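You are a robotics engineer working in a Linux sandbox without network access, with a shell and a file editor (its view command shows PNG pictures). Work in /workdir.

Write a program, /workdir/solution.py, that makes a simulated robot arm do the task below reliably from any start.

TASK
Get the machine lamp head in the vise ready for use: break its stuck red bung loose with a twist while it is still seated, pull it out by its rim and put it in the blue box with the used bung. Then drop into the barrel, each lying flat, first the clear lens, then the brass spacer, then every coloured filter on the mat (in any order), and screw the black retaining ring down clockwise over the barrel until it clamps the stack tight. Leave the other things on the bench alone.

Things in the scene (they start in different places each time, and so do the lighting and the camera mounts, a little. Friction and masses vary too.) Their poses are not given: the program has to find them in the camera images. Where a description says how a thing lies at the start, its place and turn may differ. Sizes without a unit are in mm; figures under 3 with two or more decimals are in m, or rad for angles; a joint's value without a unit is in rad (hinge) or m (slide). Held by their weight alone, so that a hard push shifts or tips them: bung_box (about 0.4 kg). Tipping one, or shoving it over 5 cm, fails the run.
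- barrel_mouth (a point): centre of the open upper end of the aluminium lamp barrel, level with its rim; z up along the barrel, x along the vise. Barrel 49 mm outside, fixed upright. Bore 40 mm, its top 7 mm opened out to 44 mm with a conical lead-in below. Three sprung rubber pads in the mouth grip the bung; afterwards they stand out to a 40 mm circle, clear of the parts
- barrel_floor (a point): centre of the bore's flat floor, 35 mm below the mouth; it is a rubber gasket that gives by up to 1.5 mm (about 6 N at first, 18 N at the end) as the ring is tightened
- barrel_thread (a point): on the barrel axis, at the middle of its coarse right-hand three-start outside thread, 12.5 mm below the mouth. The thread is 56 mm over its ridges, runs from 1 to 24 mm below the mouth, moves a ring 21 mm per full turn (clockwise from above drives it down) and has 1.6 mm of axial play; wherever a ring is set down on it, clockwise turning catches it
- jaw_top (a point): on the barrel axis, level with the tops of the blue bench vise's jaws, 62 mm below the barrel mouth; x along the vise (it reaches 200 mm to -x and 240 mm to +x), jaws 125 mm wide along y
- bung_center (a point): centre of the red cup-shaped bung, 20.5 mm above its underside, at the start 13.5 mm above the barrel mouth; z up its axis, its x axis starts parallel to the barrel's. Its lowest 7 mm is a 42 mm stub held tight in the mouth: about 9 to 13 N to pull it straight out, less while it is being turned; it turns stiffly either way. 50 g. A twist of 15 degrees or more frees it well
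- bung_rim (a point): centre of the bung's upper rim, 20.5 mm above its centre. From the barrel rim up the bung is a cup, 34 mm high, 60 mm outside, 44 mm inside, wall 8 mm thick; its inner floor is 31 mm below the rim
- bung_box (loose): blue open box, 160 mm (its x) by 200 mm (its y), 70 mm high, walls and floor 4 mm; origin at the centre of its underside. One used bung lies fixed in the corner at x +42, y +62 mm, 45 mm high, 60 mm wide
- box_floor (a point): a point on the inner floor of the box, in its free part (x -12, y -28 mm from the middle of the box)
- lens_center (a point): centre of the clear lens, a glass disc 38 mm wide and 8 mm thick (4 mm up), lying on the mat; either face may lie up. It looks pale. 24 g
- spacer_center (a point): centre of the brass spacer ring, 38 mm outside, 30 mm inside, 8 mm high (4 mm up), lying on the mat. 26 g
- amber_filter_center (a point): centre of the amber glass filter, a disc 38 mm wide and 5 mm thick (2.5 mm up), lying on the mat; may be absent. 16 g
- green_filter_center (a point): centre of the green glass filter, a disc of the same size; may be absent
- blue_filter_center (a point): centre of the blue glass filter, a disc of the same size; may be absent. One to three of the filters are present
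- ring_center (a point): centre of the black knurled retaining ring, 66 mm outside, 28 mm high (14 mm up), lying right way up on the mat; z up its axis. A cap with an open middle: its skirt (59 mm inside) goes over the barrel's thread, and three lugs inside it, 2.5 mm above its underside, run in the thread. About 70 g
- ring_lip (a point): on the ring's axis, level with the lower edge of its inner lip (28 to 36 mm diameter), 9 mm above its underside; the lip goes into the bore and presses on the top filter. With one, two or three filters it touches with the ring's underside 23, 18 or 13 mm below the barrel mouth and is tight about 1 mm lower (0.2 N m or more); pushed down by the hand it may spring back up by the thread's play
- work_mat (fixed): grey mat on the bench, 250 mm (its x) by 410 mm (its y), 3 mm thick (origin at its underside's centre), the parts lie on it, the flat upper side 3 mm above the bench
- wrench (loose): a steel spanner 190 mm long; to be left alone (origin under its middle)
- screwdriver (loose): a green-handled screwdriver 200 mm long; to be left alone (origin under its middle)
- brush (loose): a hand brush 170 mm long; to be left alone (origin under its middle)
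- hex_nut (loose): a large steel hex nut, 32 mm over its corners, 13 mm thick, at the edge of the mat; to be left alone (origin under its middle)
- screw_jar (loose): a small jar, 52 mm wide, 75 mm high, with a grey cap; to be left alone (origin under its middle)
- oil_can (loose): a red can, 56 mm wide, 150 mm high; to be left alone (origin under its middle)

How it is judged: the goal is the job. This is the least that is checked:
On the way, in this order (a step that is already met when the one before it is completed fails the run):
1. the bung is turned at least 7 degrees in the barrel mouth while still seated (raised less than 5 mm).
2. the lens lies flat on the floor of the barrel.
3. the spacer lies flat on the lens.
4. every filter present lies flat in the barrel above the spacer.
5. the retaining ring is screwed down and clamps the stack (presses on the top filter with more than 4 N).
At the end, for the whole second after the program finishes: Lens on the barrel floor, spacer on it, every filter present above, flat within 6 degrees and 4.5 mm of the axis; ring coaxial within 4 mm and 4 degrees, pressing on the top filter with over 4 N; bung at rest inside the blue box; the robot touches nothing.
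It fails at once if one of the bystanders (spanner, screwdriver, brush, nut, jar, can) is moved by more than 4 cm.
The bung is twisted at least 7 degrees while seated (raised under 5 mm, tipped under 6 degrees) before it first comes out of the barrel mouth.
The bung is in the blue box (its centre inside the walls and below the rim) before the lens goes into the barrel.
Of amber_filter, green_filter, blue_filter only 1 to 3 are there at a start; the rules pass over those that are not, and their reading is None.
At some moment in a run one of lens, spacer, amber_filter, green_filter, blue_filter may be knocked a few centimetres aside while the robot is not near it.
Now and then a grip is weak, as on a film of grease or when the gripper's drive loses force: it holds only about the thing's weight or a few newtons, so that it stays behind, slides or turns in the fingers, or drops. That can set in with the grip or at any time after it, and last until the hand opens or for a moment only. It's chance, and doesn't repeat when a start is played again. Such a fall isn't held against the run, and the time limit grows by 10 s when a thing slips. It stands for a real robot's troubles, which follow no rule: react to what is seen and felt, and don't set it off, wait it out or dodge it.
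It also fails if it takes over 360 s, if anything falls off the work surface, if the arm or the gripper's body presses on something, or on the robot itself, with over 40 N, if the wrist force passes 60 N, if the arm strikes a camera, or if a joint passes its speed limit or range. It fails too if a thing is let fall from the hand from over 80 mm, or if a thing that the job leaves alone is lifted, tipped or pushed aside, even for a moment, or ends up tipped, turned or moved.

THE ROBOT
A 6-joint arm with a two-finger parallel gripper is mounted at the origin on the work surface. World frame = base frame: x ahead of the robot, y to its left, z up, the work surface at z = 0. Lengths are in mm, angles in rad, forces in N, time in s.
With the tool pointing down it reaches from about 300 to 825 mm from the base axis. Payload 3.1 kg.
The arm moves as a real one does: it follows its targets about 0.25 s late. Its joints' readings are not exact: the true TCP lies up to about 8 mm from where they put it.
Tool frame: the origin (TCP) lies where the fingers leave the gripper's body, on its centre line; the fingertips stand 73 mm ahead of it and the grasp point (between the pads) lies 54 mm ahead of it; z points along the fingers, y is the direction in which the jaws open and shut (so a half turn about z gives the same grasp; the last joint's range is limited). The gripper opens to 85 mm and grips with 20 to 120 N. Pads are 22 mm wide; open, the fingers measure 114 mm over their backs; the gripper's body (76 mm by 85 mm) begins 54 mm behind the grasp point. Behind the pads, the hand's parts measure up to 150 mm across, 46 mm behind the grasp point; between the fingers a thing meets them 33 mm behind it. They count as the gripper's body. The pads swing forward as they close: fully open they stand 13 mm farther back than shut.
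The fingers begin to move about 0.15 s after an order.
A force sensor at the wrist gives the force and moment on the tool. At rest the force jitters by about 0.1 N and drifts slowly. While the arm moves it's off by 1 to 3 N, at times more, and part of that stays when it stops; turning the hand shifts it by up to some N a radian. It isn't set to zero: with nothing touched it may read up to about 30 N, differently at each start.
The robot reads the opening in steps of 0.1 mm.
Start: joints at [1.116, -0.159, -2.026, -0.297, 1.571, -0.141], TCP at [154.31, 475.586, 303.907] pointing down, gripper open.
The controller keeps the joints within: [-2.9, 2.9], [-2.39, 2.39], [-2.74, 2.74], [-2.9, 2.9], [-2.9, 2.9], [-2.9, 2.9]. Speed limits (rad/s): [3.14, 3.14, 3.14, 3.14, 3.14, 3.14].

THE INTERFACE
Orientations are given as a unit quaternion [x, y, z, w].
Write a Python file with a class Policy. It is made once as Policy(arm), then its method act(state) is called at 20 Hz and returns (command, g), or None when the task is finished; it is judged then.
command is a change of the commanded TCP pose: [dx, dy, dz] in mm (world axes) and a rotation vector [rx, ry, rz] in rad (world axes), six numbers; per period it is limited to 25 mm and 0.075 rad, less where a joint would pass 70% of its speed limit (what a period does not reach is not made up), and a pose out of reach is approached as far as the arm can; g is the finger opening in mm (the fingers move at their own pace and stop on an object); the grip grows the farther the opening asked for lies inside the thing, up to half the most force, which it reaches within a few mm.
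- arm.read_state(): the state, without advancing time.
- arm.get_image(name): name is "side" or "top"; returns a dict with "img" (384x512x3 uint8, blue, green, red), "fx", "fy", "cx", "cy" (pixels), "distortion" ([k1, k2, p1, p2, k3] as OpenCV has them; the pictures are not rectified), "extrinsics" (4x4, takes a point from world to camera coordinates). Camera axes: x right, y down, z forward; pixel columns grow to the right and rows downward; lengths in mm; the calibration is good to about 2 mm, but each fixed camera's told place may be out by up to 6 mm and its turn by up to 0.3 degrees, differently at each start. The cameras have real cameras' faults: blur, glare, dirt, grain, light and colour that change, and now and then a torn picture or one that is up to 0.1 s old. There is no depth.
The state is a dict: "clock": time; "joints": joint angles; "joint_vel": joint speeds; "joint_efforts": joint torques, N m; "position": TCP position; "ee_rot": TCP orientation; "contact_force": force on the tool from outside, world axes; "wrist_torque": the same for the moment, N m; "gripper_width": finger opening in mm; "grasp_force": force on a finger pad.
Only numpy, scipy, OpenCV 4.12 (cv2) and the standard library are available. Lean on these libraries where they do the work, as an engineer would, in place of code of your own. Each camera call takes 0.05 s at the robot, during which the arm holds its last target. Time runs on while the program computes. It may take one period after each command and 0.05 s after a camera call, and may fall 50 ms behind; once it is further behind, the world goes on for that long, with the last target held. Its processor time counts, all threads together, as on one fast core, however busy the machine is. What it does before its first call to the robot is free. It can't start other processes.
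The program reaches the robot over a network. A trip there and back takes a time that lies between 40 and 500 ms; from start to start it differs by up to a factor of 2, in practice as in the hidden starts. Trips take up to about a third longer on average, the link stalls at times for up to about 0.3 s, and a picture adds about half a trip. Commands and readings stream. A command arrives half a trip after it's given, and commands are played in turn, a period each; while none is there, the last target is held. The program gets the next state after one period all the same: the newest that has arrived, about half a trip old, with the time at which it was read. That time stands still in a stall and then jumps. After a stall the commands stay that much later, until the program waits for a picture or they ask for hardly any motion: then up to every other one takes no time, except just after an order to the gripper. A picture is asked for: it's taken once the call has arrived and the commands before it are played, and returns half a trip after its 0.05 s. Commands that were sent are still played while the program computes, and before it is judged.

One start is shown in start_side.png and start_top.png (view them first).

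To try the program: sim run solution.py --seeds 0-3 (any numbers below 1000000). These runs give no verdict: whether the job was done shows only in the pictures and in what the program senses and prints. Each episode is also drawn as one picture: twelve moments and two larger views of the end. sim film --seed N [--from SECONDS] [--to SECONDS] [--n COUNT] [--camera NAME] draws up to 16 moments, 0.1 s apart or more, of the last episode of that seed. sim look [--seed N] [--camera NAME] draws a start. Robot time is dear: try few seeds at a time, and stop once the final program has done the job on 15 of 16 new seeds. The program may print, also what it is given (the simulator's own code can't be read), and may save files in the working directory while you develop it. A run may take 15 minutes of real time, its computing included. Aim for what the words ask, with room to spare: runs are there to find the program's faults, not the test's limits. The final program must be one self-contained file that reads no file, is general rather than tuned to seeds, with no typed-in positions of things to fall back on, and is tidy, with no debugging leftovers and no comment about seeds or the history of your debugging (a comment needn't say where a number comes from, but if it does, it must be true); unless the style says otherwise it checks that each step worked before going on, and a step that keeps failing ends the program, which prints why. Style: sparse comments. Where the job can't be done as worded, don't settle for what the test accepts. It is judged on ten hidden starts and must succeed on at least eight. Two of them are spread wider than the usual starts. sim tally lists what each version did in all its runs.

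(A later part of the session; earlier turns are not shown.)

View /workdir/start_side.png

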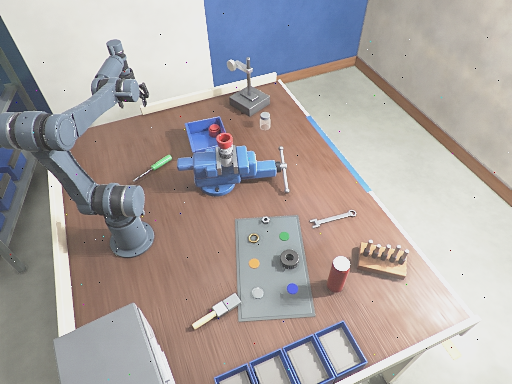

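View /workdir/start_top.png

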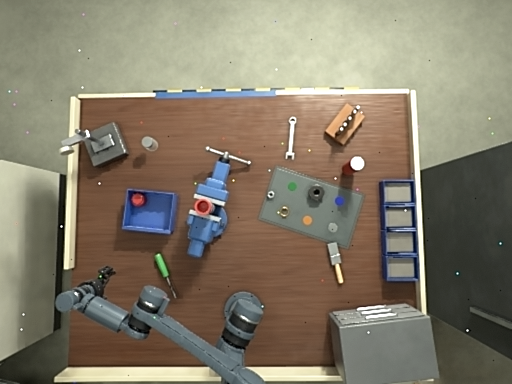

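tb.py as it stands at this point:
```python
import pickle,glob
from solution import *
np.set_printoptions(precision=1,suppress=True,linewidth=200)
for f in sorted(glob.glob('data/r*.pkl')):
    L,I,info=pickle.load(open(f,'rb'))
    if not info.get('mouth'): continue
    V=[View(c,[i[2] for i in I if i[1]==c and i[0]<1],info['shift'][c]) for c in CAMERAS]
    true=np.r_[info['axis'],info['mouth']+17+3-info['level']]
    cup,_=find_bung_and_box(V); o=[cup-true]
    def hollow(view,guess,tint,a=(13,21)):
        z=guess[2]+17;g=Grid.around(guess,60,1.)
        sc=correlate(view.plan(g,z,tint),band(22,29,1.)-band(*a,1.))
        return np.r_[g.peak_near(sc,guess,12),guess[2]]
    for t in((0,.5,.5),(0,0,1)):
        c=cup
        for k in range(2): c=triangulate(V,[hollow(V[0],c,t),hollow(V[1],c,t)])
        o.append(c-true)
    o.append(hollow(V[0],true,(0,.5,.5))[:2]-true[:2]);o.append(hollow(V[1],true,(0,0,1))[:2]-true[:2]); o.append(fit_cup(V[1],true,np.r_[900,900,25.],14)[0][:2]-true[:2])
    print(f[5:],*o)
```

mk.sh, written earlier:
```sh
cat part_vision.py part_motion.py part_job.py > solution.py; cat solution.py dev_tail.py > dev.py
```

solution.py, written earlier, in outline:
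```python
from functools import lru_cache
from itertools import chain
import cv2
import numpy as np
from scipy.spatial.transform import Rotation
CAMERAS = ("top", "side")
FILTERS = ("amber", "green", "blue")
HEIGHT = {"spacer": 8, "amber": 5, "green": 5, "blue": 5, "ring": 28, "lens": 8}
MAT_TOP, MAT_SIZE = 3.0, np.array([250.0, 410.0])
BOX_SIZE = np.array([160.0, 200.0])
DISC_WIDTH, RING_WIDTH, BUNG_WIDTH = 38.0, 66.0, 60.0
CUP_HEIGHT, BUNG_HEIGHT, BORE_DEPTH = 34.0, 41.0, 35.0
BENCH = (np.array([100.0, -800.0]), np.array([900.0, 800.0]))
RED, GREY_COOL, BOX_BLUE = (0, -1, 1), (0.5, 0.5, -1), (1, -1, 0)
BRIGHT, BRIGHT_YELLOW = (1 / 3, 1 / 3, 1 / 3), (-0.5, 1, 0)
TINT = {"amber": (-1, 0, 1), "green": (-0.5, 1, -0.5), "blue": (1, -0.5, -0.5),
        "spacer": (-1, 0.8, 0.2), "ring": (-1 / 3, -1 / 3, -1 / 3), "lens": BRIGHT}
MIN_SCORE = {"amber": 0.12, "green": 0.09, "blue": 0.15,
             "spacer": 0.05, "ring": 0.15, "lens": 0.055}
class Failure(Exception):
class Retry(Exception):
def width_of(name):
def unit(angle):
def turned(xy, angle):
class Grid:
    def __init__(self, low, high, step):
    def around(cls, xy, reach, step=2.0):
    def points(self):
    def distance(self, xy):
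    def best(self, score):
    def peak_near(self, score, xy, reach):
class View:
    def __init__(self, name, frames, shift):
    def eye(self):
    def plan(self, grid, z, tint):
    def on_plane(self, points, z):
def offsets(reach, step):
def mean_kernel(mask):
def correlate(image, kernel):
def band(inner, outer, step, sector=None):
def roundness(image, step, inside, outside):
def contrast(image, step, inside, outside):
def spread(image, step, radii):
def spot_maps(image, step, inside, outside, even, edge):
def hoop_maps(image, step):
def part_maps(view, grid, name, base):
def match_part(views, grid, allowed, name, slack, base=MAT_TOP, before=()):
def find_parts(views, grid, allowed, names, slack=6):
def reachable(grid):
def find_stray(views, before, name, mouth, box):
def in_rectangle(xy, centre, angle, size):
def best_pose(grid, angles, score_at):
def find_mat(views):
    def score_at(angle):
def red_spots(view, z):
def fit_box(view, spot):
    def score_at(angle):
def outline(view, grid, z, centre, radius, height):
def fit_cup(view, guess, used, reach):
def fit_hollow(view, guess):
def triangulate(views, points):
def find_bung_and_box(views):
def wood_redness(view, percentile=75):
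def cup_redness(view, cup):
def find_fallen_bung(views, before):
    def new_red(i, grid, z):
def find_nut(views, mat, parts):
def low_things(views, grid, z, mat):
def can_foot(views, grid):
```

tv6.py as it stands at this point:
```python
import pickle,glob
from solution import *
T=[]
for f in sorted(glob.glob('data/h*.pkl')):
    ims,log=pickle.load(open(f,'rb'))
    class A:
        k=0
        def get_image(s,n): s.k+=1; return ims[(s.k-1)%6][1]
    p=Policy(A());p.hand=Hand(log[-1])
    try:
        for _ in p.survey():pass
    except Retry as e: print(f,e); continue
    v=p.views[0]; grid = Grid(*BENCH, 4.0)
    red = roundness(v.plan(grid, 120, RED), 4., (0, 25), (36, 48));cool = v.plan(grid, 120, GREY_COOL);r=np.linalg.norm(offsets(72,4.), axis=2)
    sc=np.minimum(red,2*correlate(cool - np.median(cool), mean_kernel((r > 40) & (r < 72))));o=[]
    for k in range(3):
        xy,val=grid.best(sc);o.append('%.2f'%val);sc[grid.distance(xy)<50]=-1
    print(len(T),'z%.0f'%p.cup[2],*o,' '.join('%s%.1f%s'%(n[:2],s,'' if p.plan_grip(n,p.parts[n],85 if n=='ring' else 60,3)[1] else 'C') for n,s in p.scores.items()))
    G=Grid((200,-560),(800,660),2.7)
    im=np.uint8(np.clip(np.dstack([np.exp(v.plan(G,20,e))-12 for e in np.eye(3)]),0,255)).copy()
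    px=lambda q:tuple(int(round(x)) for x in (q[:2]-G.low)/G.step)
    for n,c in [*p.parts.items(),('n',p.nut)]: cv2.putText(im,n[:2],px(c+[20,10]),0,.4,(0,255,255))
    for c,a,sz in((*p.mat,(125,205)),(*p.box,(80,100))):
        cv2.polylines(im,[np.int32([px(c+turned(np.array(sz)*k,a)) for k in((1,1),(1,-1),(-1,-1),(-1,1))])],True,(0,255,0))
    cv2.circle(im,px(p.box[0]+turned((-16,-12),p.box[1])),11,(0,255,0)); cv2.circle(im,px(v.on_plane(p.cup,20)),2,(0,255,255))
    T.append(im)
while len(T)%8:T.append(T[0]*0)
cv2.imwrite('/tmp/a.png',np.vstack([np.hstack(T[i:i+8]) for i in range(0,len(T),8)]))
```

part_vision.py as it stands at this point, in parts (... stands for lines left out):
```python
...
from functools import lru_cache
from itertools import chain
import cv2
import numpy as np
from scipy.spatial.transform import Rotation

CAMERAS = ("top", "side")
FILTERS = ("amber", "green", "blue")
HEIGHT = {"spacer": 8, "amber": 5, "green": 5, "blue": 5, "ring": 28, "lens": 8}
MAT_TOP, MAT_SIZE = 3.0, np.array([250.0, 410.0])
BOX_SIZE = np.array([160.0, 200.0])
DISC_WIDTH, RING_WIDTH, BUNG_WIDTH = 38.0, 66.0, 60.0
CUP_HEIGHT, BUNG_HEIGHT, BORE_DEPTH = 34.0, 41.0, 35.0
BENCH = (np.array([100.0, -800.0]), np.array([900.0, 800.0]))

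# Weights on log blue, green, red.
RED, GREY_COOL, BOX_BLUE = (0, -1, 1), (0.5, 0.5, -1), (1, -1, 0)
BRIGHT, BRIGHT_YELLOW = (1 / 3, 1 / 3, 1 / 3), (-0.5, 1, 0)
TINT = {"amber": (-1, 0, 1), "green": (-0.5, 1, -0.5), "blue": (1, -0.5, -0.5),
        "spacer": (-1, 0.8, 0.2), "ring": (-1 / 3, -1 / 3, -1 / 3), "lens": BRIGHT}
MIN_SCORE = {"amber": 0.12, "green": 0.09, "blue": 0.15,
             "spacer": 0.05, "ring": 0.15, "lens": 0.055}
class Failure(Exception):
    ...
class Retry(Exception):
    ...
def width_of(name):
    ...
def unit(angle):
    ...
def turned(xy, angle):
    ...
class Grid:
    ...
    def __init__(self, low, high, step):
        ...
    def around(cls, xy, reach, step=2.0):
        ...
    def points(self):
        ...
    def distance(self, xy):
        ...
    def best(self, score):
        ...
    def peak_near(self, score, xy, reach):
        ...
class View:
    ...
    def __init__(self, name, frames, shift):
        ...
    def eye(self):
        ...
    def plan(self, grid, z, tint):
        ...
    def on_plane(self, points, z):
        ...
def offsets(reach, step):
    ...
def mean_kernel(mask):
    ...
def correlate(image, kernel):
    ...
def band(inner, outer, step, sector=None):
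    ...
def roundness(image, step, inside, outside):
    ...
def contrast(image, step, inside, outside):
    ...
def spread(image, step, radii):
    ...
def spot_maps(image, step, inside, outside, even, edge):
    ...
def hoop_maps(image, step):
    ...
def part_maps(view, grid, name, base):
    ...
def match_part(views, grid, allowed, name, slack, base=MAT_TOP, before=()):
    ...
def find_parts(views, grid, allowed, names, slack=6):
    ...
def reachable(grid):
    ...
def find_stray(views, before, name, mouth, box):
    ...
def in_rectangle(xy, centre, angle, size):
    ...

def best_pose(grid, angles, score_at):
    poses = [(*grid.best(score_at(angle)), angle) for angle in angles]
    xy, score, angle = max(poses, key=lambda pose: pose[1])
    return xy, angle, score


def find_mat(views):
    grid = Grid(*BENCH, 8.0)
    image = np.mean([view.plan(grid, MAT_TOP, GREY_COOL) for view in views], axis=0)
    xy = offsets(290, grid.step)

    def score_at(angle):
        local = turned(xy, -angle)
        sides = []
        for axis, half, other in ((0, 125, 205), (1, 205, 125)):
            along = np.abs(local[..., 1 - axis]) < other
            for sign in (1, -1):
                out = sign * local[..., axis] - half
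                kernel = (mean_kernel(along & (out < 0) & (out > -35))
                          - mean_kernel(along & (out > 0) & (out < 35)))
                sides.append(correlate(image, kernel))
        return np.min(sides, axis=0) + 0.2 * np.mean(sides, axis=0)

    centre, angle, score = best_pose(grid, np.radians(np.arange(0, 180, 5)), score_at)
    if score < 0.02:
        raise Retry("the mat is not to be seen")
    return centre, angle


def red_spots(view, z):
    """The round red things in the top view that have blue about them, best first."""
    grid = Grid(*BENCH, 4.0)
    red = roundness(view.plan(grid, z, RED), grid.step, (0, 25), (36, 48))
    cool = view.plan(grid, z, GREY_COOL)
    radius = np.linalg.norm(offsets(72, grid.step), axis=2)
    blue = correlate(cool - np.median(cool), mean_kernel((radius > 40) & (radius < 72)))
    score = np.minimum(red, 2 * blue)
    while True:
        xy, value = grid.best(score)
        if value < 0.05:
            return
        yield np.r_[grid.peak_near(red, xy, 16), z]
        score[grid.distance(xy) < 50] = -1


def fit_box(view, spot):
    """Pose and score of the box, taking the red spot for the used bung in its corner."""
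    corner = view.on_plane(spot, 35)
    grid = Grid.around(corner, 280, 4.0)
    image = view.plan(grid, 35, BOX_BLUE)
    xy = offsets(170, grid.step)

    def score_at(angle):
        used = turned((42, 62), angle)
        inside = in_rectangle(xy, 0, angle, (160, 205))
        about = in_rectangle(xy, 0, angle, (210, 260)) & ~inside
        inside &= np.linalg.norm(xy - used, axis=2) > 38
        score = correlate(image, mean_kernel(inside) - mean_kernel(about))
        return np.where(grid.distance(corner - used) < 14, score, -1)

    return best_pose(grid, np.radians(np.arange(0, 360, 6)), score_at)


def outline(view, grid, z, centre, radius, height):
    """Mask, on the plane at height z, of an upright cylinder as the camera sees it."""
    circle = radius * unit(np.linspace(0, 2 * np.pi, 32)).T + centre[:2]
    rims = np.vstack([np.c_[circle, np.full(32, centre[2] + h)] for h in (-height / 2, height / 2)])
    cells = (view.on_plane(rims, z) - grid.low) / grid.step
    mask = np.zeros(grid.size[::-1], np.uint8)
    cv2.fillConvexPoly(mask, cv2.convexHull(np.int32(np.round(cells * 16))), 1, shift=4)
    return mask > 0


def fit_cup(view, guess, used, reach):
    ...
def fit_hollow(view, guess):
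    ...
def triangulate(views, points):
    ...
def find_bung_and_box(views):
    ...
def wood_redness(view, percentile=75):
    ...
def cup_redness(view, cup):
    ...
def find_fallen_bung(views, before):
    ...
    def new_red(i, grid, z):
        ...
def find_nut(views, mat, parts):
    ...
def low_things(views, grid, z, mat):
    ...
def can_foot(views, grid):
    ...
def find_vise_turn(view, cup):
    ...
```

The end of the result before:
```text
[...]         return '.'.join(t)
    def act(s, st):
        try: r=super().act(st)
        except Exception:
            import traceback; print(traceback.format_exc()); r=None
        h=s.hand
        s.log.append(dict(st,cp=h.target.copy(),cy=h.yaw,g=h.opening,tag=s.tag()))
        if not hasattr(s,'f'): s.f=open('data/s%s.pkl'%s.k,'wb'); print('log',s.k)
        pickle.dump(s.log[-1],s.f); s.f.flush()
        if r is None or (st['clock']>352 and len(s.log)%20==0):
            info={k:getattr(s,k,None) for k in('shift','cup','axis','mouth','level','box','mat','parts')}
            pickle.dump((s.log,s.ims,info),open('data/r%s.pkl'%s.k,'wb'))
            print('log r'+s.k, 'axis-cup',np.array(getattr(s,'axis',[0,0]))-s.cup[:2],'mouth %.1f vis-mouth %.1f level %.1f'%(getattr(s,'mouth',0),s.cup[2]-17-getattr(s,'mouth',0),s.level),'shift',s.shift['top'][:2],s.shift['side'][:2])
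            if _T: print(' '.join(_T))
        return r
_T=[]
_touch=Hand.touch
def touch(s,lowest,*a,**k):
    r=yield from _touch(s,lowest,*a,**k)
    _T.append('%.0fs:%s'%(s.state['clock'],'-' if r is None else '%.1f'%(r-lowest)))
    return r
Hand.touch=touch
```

```bash
cd /workdir && python3 - <<'E'
s=open('tv6.py').read()
s=s.replace("    except Retry as e: print(f,e); continue\n","    except Retry as e:\n        print(f,e); cv2.imwrite('/tmp/b.png',cv2.resize(np.hstack([ims[0][1]['img'],ims[1][1]['img']]),None,fx=1.6,fy=1.6)); print(p.mat); continue\n")
s=s.replace("    print(len(T),'z","    def pg(n):\n        try: return '' if p.plan_grip(n,p.parts[n],85 if n=='ring' else 60,3)[1] else 'C'\n        except Failure: return 'FAIL'\n    print(len(T),f[5:12],'z")
s=s.replace("'' if p.plan_grip(n,p.parts[n],85 if n=='ring' else 60,3)[1] else 'C') for","pg(n)) for")
open('tv6.py','w').write(s)
E
python3 tv6.py
```

```text
0 h000137 z226 0.97 0.84 0.28 sp4.6 bl4.4 ri6.6 le3.8
1 h0c64ab z231 1.05 0.89 0.22 sp4.0 gr3.5 bl4.2 ri7.6 le4.0
2 h177c0e z229 0.88 0.83 0.23 sp3.5 am4.7 gr3.4 ri6.6 le4.0
3 h34e317 z227 0.92 0.84 0.24 sp3.5 gr3.2 ri3.7 le4.0
4 h5283d9 z222 0.99 0.83 0.24 sp4.2 am4.7 bl4.4 ri7.6 le3.9
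5 h6ec9ee z229 0.77 0.74 0.24 sp3.3 am3.6 gr3.3 bl4.0 ri5.2 le3.6
data/h712aa5.pkl no filter is to be seen
(array([500., 192.]), np.float64(0.2617993877991494))
6 h714ff4 z231 0.86 0.76 0.32 sp3.8 am4.5 bl4.1 ri8.1 le3.9
7 h7531f9 z232 0.40 0.39 0.11 sp3.9 gr2.9 bl3.3 ri2.9 le3.5
8 h830658 z220 0.94 0.90 0.23 sp1.2FAIL gr1.6C ri1.2FAIL le2.6C
9 h8c17a8 z229 0.73 0.52 0.23 sp3.3 am4.2 gr2.9 ri4.5 le3.2
10 h957119 z226 0.66 0.65 0.21 sp3.2 am4.3 gr3.2 bl3.9 ri4.1 le3.6
11 h9867ec z231 0.94 0.80 0.28 sp3.3 am4.5 gr3.6 bl4.2 ri6.0 le4.2
12 h9be976 z229 0.84 0.84 0.31 sp4.2 bl4.4 ri6.6 le3.3
13 ha0796e z231 0.90 0.76 0.23 sp3.9 am4.4 gr3.4 bl4.2 ri6.7 le4.2
14 ha21f2d z226 0.67 0.28 0.24 sp2.8 am3.4C gr1.5 ri3.9 le1.3C
15 ha908e0 z227 0.62 0.57 0.26 sp3.6 am4.3 gr3.3 bl3.7 ri6.2 le3.3
16 haf2348 z228 1.05 0.81 0.19 sp4.0 am4.1 ri6.8 le4.2
17 hb7cf83 z227 0.99 0.83 0.25 sp4.1 am4.6 gr3.1 bl4.5 ri6.8 le4.1
18 hb7e793 z230 0.75 0.74 0.23 sp3.0 am3.7 gr2.6 bl3.5 ri4.2 le3.1
19 hb8bfa8 z229 0.76 0.72 0.22 sp3.9 am3.9 gr3.3 bl3.5 ri4.6 le3.6
20 hc1acbd z232 0.83 0.79 0.23 sp4.5 am4.5 ri7.0 le3.6
21 hc55330 z229 0.67 0.67 0.32 sp4.2 am4.5 gr3.4 bl4.2 ri7.2 le3.7
22 hc953ed z225 1.01 0.86 0.18 sp3.4 gr3.2 bl4.1 ri6.5 le3.9
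23 hce99a5 z233 0.82 0.80 0.22 sp3.6 am4.5 bl4.2 ri7.2 le3.8
24 hdb1d65 z228 0.50 0.46 0.21 sp3.7 am3.3 gr2.2 bl2.7 ri2.1 le3.0
25 heade36 z230 0.76 0.73 0.15 sp3.7 bl3.9 ri4.4 le3.8
26 hef7153 z236 0.95 0.71 0.25 sp3.6 am4.5 ri5.7 le3.9
27 hf0e760 z228 0.87 0.79 0.23 sp4.0 am4.3 ri6.5 le3.8
data/hf48b6f.pkl no filter is to be seen
(array([516., 208.]), np.float64(1.8325957145940461))
28 hfeab87 z226 0.95 0.82 0.27 sp4.1 am4.3 bl4.1 ri7.9 le3.9
29 hfeef3d z222 0.60 0.43 0.22 sp2.6 am3.8 ri4.7 le1.8
```

View /tmp/a.png

```bash
cd /workdir && cat > show.py <<'E'
import pickle,sys,cv2,numpy as np
R=[]
for k in sys.argv[1:]:
    ims,log=pickle.load(open('data/%s.pkl'%k,'rb'))
    R.append(np.hstack([np.uint8(np.median([ims[i+j][1]['img'] for j in (0,2,4)],axis=0)) for i in (0,1)]))
cv2.imwrite('/tmp/b.png',cv2.resize(np.vstack(R),None,fx=1.25,fy=1.25))
E
python3 show.py h712aa5 h830658 hf48b6f ha21f2d
```

View /tmp/b.png

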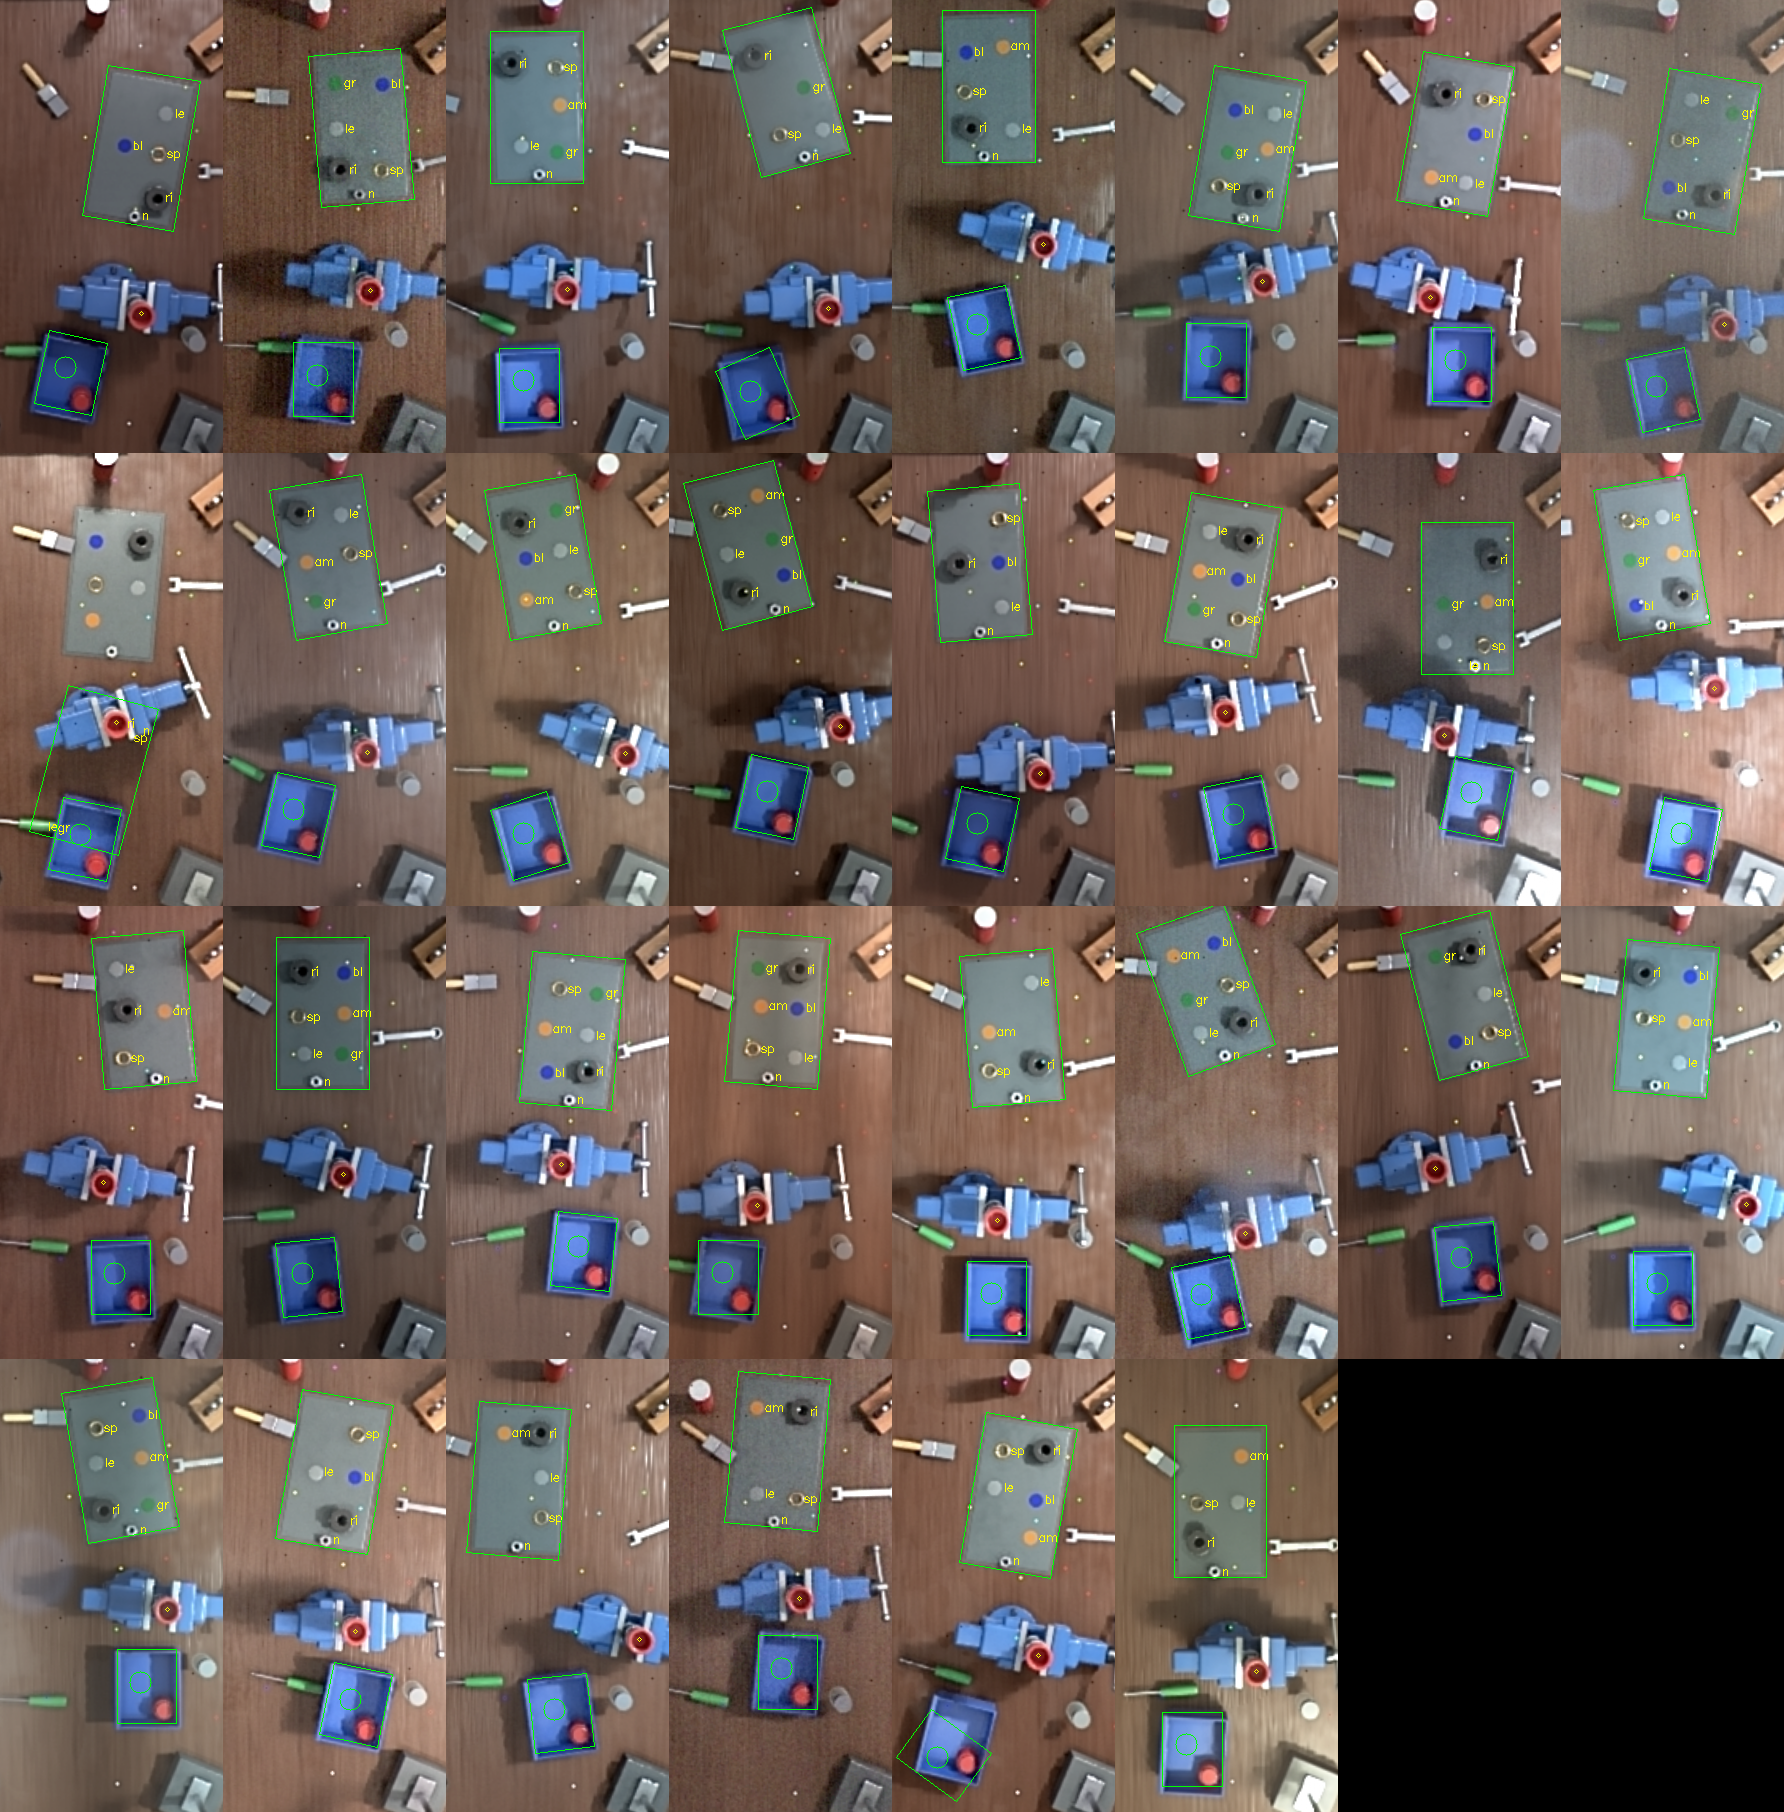

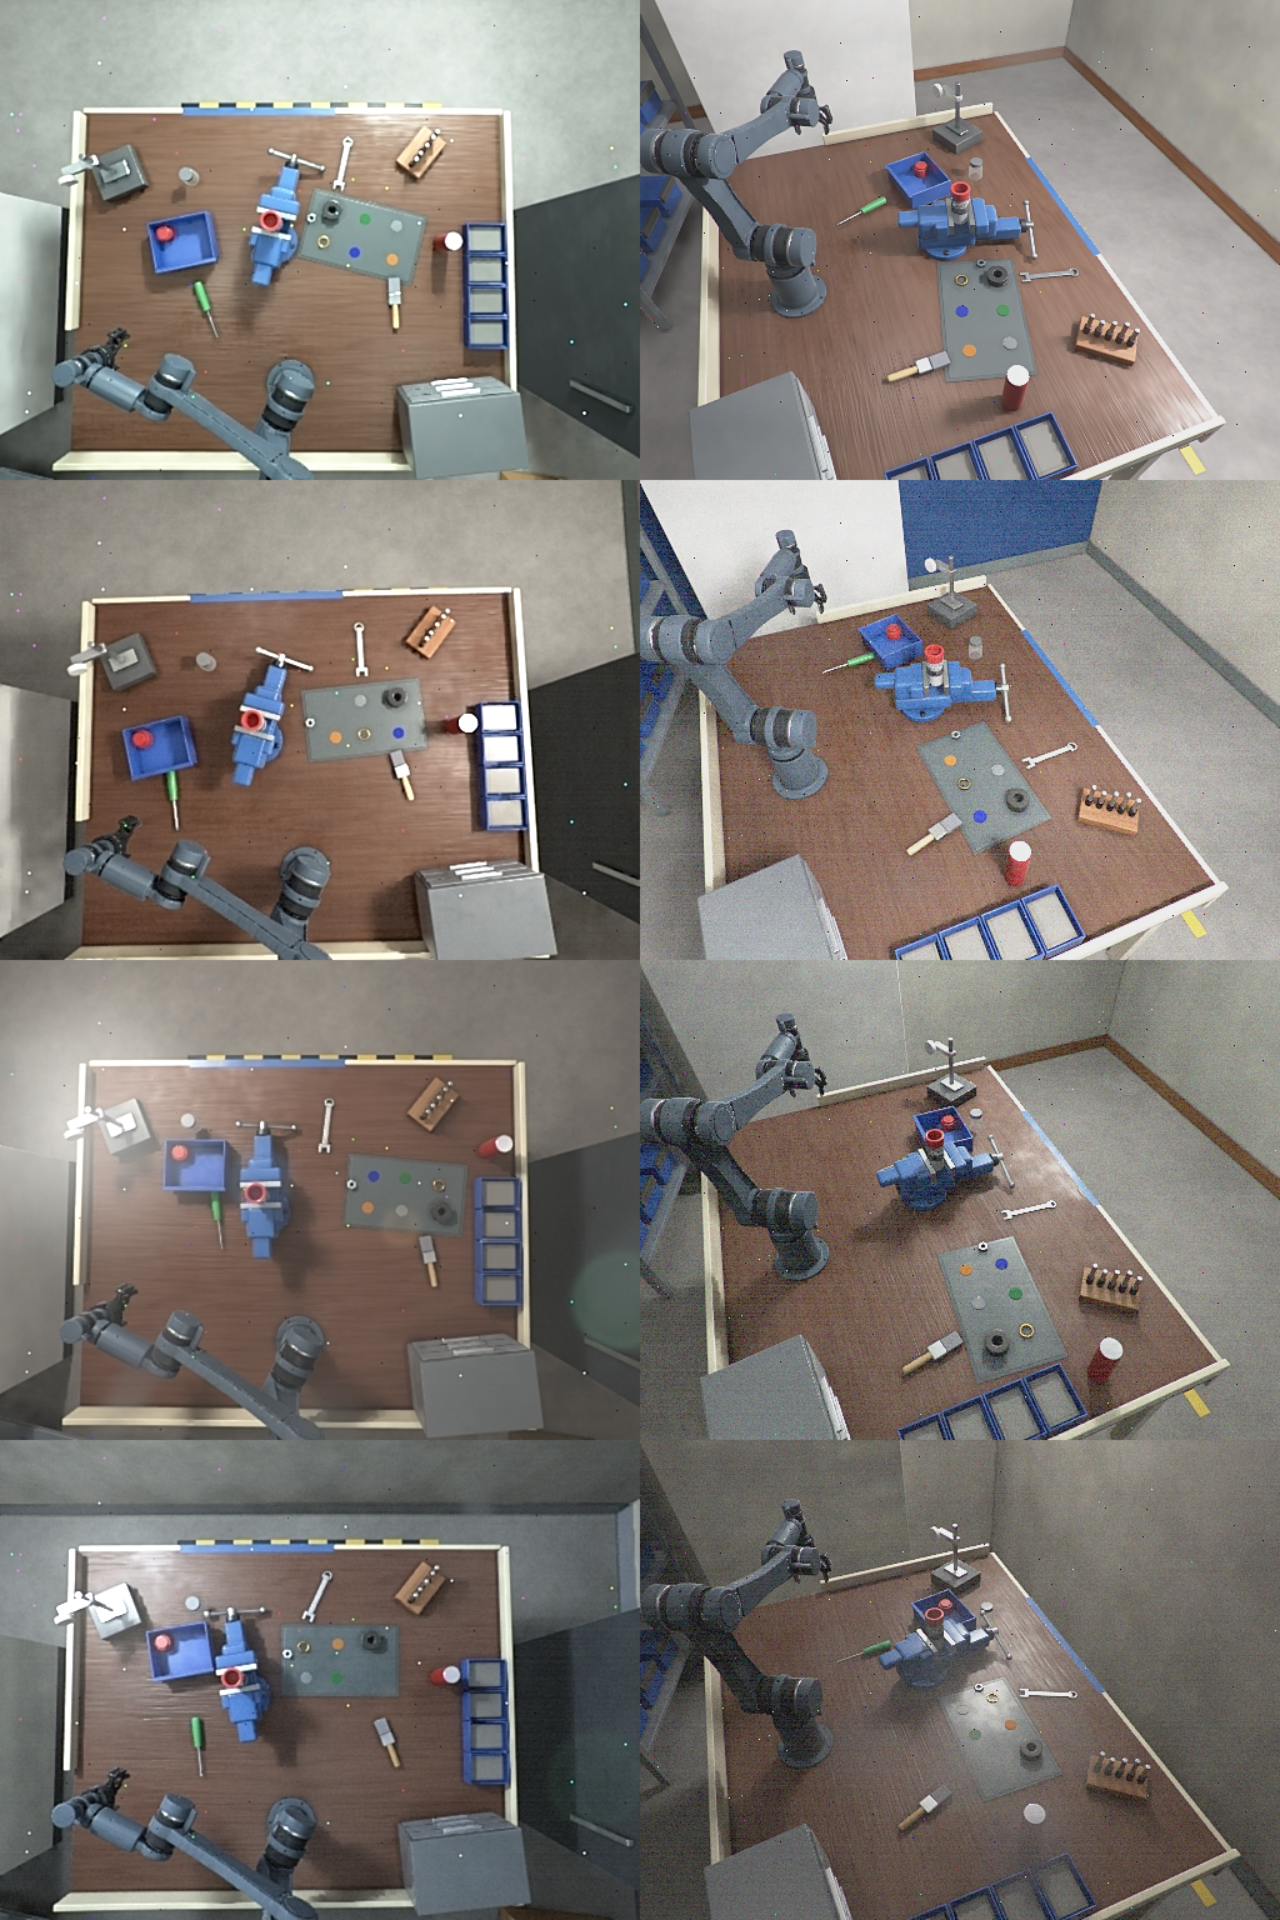

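```bash
cd /workdir && cat > tm.py <<'E'
import pickle,glob
from solution import *
def load(f):
    ims,log=pickle.load(open(f,'rb'))[:2]
    ims=[i[-1] for i in ims]
    return [View(n,[ims[i+j] for j in (0,2,4)],np.zeros(3)) for i,n in enumerate(CAMERAS)]
FILES=sorted(glob.glob('data/h*.pkl'))+sorted(glob.glob('data/g*.pkl'))
def find_mat2(views):
    grid = Grid(*BENCH, 8.0)
    greys=[]
    for view in views:
        red, blue = (view.plan(grid, MAT_TOP, tint) for tint in (RED, BOX_BLUE))
        paler, bluer = np.median(red) - red, blue - np.median(blue)
        greys.append(np.clip(np.minimum(paler, 0.45 - bluer) , 0, 0.15)/.15)
    image=np.mean(greys,axis=0)
    xy = offsets(290, grid.step)
    def score_at(angle):
        inside = in_rectangle(xy, 0, angle, MAT_SIZE)
        about = in_rectangle(xy, 0, angle, MAT_SIZE + 70) & ~inside
        return correlate(image, mean_kernel(inside) - mean_kernel(about))
    return best_pose(grid, np.radians(np.arange(0, 180, 4)), score_at),image
if __name__=='__main__':
    T=[]
    for f in FILES:
        v=load(f)
        (c,a,s),im=find_mat2(v)
        c0,a0=find_mat(v)
        g=Grid.around(c,80,4.)
        print(f[5:12],c,'%.0f %.2f'%(np.degrees(a),s),c0-c,'%.0f'%np.degrees(a0-a),*['(%.2f %.2f)'%tuple(np.median(w.plan(g,3,t))-np.median(w.plan(Grid(*BENCH,8.),3,t)) for t in(RED,BOX_BLUE)) for w in v])
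        T.append(np.uint8(im*255))
    cv2.imwrite('/tmp/a.png',np.vstack([np.hstack(T[i:i+12]) for i in range(0,48,12)]))
E
python3 tm.py
```

```text
h000137 [ 580. -160.] 12 0.84 [0. 0.] -2 (-0.31 0.14) (-0.28 0.13)
h0c64ab [ 580. -216.] 176 0.79 [-8.  0.] -1 (-0.37 0.17) (-0.27 0.11)
h177c0e [ 444. -272.] 0 0.81 [0. 0.] 0 (-0.35 0.14) (-0.27 0.11)
h34e317 [ 516. -312.] 164 0.79 [0. 0.] 1 (-0.32 0.17) (-0.27 0.13)
h5283d9 [ 460. -328.] 0 0.84 [0. 0.] 0 (-0.35 0.17) (-0.24 0.11)
h6ec9ee [ 556. -152.] 8 0.85 [ 0. -8.] 2 (-0.28 0.12) (-0.22 0.09)
h712aa5 [ 500. -240.] 168 0.77 [  0. 432.] -153 (-0.30 0.14) (-0.23 0.10)
h714ff4 [ 524. -200.] 12 0.75 [-8.  0.] -2 (-0.33 0.17) (-0.24 0.11)
h7531f9 [ 580. -152.] 12 0.88 [0. 0.] -2 (-0.18 0.09) (-0.23 0.10)
h830658 [ 508. -216.] 4 0.76 [-56. 512.] 11 (-0.28 0.12) (-0.24 0.08)
h8c17a8 [ 484. -280.] 172 0.84 [0. 0.] -2 (-0.25 0.10) (-0.16 0.05)
h957119 [ 460. -280.] 168 0.86 [0. 0.] 2 (-0.30 0.13) (-0.19 0.08)
h9867ec [ 420. -312.] 164 0.77 [-8.  0.] 1 (-0.36 0.16) (-0.22 0.09)
h9be976 [ 428. -264.] 176 0.80 [8. 0.] -1 (-0.33 0.14) (-0.25 0.11)
ha0796e [ 492. -232.] 12 0.82 [0. 0.] -2 (-0.31 0.14) (-0.21 0.09)
ha21f2d [ 548. -168.] 0 0.66 [0. 0.] 0 (-0.25 0.10) (-0.09 0.02)
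ha908e0 [ 444. -280.] 172 0.85 [0. 0.] -2 (-0.31 0.15) (-0.22 0.10)
haf2348 [ 588. -280.] 172 0.80 [0. 0.] 3 (-0.33 0.14) (-0.24 0.10)
hb7cf83 [ 468. -272.] 0 0.79 [0. 0.] 0 (-0.30 0.13) (-0.20 0.09)
hb7e793 [ 532. -224.] 8 0.77 [8. 0.] -3 (-0.25 0.11) (-0.13 0.07)
hb8bfa8 [ 492. -280.] 4 0.80 [0. 0.] 1 (-0.27 0.12) (-0.22 0.08)
hc1acbd [ 524. -232.] 176 0.81 [0. 0.] -1 (-0.36 0.18) (-0.25 0.11)
hc55330 [ 444. -336.] 160 0.80 [0. 0.] 0 (-0.33 0.15) (-0.25 0.11)
hc953ed [ 540. -320.] 164 0.80 [0. 0.] 1 (-0.35 0.15) (-0.22 0.08)
hce99a5 [ 484. -256.] 4 0.77 [0. 0.] 1 (-0.31 0.14) (-0.21 0.08)
hdb1d65 [ 524. -280.] 172 0.76 [ 0. -8.] -2 (-0.25 0.10) (-0.13 0.05)
heade36 [ 500. -256.] 8 0.83 [0. 0.] 2 (-0.26 0.12) (-0.16 0.07)
hef7153 [ 396. -240.] 4 0.84 [0. 8.] 1 (-0.33 0.13) (-0.24 0.09)
hf0e760 [ 492. -312.] 8 0.81 [0. 0.] -3 (-0.28 0.12) (-0.22 0.09)
hf48b6f [ 492. -360.] 176 0.81 [ 24. 568.] -71 (-0.19 0.06) (-0.18 0.06)
hfeab87 [ 540. -192.] 8 0.82 [0. 0.] 2 (-0.35 0.16) (-0.25 0.10)
hfeef3d [ 484. -176.] 0 0.72 [0. 0.] 0 (-0.24 0.10) (-0.11 0.04)
g00.pkl [ 548. -120.] 28 0.83 [0. 0.] -3 (-0.28 0.14) (-0.24 0.11)
g01.pkl [ 516. -200.] 0 0.83 [0. 0.] 175 (-0.23 0.10) (-0.22 0.10)
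g02.pkl [ 436. -288.] 168 0.84 [0. 0.] -3 (-0.32 0.14) (-0.24 0.10)
g03.pkl [ 500. -240.] 176 0.84 [0. 0.] -1 (-0.32 0.13) (-0.22 0.08)
g04.pkl [ 516. -168.] 8 0.88 [0. 0.] -3 (-0.32 0.14) (-0.24 0.10)
g05.pkl [ 500. -272.] 4 0.82 [0. 0.] 1 (-0.28 0.13) (-0.15 0.06)
g06.pkl [ 436. -256.] 172 0.84 [0. 0.] -2 (-0.26 0.12) (-0.25 0.13)
g07.pkl [ 516. -304.] 168 0.80 [0. 0.] 2 (-0.36 0.18) (-0.25 0.11)
g08.pkl [ 484. -240.] 0 0.83 [-8.  0.] 0 (-0.38 0.18) (-0.24 0.10)
g09.pkl [ 444. -296.] 4 0.85 [0. 0.] 1 (-0.28 0.10) (-0.25 0.09)
g10.pkl [ 508. -232.] 172 0.83 [0. 0.] -2 (-0.31 0.11) (-0.16 0.05)
g11.pkl [ 476. -288.] 8 0.80 [-8.  0.] 2 (-0.15 0.07) (-0.21 0.09)
g12.pkl [ 476. -200.] 0 0.82 [0. 0.] 0 (-0.26 0.12) (-0.22 0.10)
g13.pkl [ 484. -248.] 0 0.83 [0. 0.] 0 (-0.26 0.09) (-0.27 0.11)
g14.pkl [ 508. -248.] 4 0.82 [0. 0.] 1 (-0.31 0.15) (-0.27 0.12)
g15.pkl [ 508. -304.] 164 0.83 [0. 0.] 1 (-0.23 0.10) (-0.18 0.08)
```

```bash
cd /workdir && python3 - <<'E'
s=open('part_vision.py').read()
a=s.index('def find_mat(views):');b=s.index('def red_spots')
s=s[:a]+'''def fit_rectangle(image, grid, angle, size, border):
    xy = offsets(np.linalg.norm(size) / 2 + 1.5 * border, grid.step)
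    inside = in_rectangle(xy, 0, angle, size)
    about = in_rectangle(xy, 0, angle, size + 2 * border) & ~inside
    return correlate(image, mean_kernel(inside) - mean_kernel(about))


def find_mat(views):
    """Centre and turn of the patch that is less red than the wood but not blue."""
    grid, greys = Grid(*BENCH, 8.0), []
    for view in views:
        red, blue = (view.plan(grid, MAT_TOP, tint) for tint in (RED, BOX_BLUE))
        grey = np.minimum(np.median(red) - red, 0.45 + np.median(blue) - blue)
        greys.append(np.clip(grey / 0.15, 0, 1))
    image = np.mean(greys, axis=0)
    centre, angle, score = best_pose(grid, np.radians(np.arange(0, 180, 4)),
                                     lambda turn: fit_rectangle(image, grid, turn, MAT_SIZE, 35))
    if score < 0.3:
        raise Retry("the mat is not to be seen")
    return centre, angle


'''+s[b:]
a=s.index('def fit_box(view');b=s.index('def outline')
s=s[:a]+'''def fit_box(view, spot):
    """Pose and score of the box, taking the red spot for the used bung in its corner."""
    corner = view.on_plane(spot, 38)
    grid = Grid.around(corner, 280, 4.0)
    blue = view.plan(grid, BOX_HEIGHT, BOX_BLUE)
    image = np.clip((blue - np.percentile(blue, 30)) / np.ptp(np.percentile(blue, [30, 93])), 0, 1)
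    image[grid.distance(view.on_plane(spot, BOX_HEIGHT)) < 36] = 1

    def score_at(angle):
        score = fit_rectangle(image, grid, angle, BOX_SIZE, 25)
        return np.where(grid.distance(corner - turned((42, 62), angle)) < 12, score, -1)

    return best_pose(grid, np.radians(np.arange(0, 360, 4)), score_at)


'''+s[b:]
s=s.replace('BOX_SIZE = np.array([160.0, 200.0])','BOX_HEIGHT, BOX_SIZE = 70.0, np.array([160.0, 200.0])')
open('part_vision.py','w').write(s)
E
sh mk.sh; cat > tb.py <<'E'
from tm import *
import time
T=[]
for f in FILES:
    v=load(f); top=v[0]
    spots = [spot for spot, _ in zip(red_spots(top, 120), range(2))]
    t=time.process_time()
    B=[fit_box(top,s) for s in spots]; t=time.process_time()-t
    B.sort(key=lambda b:-b[2]); c,a,s=B[0]
    print(f[5:12],c.round(),'%.0f %.2f %.2f t%.2f'%(np.degrees(a),s,B[1][2],t))
    G=Grid.around(c,160,1.6)
    im=np.uint8(np.clip(np.dstack([np.exp(top.plan(G,70,e))-12 for e in np.eye(3)]),0,255)).copy()
    px=lambda q:tuple(int(round(x)) for x in (q[:2]-G.low)/G.step)
    cv2.polylines(im,[np.int32([px(c+turned(np.array((80,100))*k,a)) for k in((1,1),(1,-1),(-1,-1),(-1,1))])],True,(0,255,0))
    T.append(im)
cv2.imwrite('/tmp/a.png',np.vstack([np.hstack(T[i:i+8]) for i in range(0,48,8)]))
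E
python3 tb.py
```

View /tmp/a.png

```text
h000137 [386. 431.] 16 0.53 0.41 t0.51
h0c64ab [469. 447.] 0 0.55 0.38 t0.56
h177c0e [420. 471.] 0 0.53 0.42 t0.60
h34e317 [437. 494.] 348 0.54 0.39 t0.51
h5283d9 [445. 315.] 348 0.59 0.35 t0.59
h6ec9ee [472. 399.] 0 0.62 0.38 t0.55
h712aa5 [481. 370.] 12 0.56 0.39 t0.61
h714ff4 [529. 418.] 0 0.54 0.36 t0.51
h7531f9 [468. 479.] 352 0.61 0.46 t0.63
h830658 [421. 470.] 12 0.57 0.42 t0.61
h8c17a8 [396. 408.] 12 0.60 0.34 t0.53
h957119 [424. 464.] 344 0.60 0.35 t0.51
h9867ec [470. 350.] 0 0.57 0.36 t0.51
h9be976 [440. 457.] 8 0.50 0.40 t0.51
ha0796e [530. 418.] 0 0.56 0.40 t0.55
ha21f2d [568. 362.] 0 0.56 0.39 t0.55
ha908e0 [524. 477.] 0 0.48 0.43 t0.61
haf2348 [517. 434.] 0 0.59 0.40 t0.55
hb7cf83 [429. 430.] 0 0.57 0.42 t0.56
hb7e793 [561. 368.] 0 0.60 0.38 t0.49
hb8bfa8 [360. 432.] 0 0.57 0.35 t0.58
hc1acbd [475. 482.] 0 0.62 0.40 t0.58
hc55330 [452. 486.] 348 0.57 0.27 t0.55
hc953ed [545. 390.] 0 0.57 0.39 t0.50
hce99a5 [466. 450.] 0 0.59 0.30 t0.62
hdb1d65 [587. 308.] 0 0.66 0.38 t0.60
heade36 [547. 357.] 12 0.61 0.32 t0.53
hef7153 [501. 378.] 0 0.56 0.35 t0.55
hf0e760 [515. 283.] 0 0.58 0.39 t0.60
hf48b6f [580. 341.] 0 0.60 0.38 t0.63
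hfeab87 [369. 461.] 8 0.50 0.44 t0.54
hfeef3d [404. 487.] 0 0.62 0.41 t0.57
g00.pkl [466. 498.] 0 0.57 0.35 t0.53
g01.pkl [502. 487.] 0 0.55 0.37 t0.54
g02.pkl [498. 448.] 0 0.59 0.38 t0.54
g03.pkl [552. 385.] 0 0.63 0.37 t0.49
g04.pkl [541. 400.] 0 0.59 0.32 t0.61
g05.pkl [383. 407.] 0 0.59 0.43 t0.59
g06.pkl [498. 356.] 0 0.48 0.38 t0.53
g07.pkl [388. 466.] 0 0.57 0.40 t0.51
g08.pkl [526. 437.] 0 0.59 0.39 t0.59
g09.pkl [490. 478.] 0 0.50 0.45 t0.58
g10.pkl [383. 409.] 0 0.55 0.34 t0.48
g11.pkl [459. 442.] 0 0.54 0.29 t0.52
g12.pkl [403. 419.] 0 0.61 0.47 t0.54
g13.pkl [489. 423.] 0 0.56 0.40 t0.55
g14.pkl [475. 346.] 0 0.54 0.37 t0.53
g15.pkl [436. 398.] 348 0.55 0.43 t0.58
```

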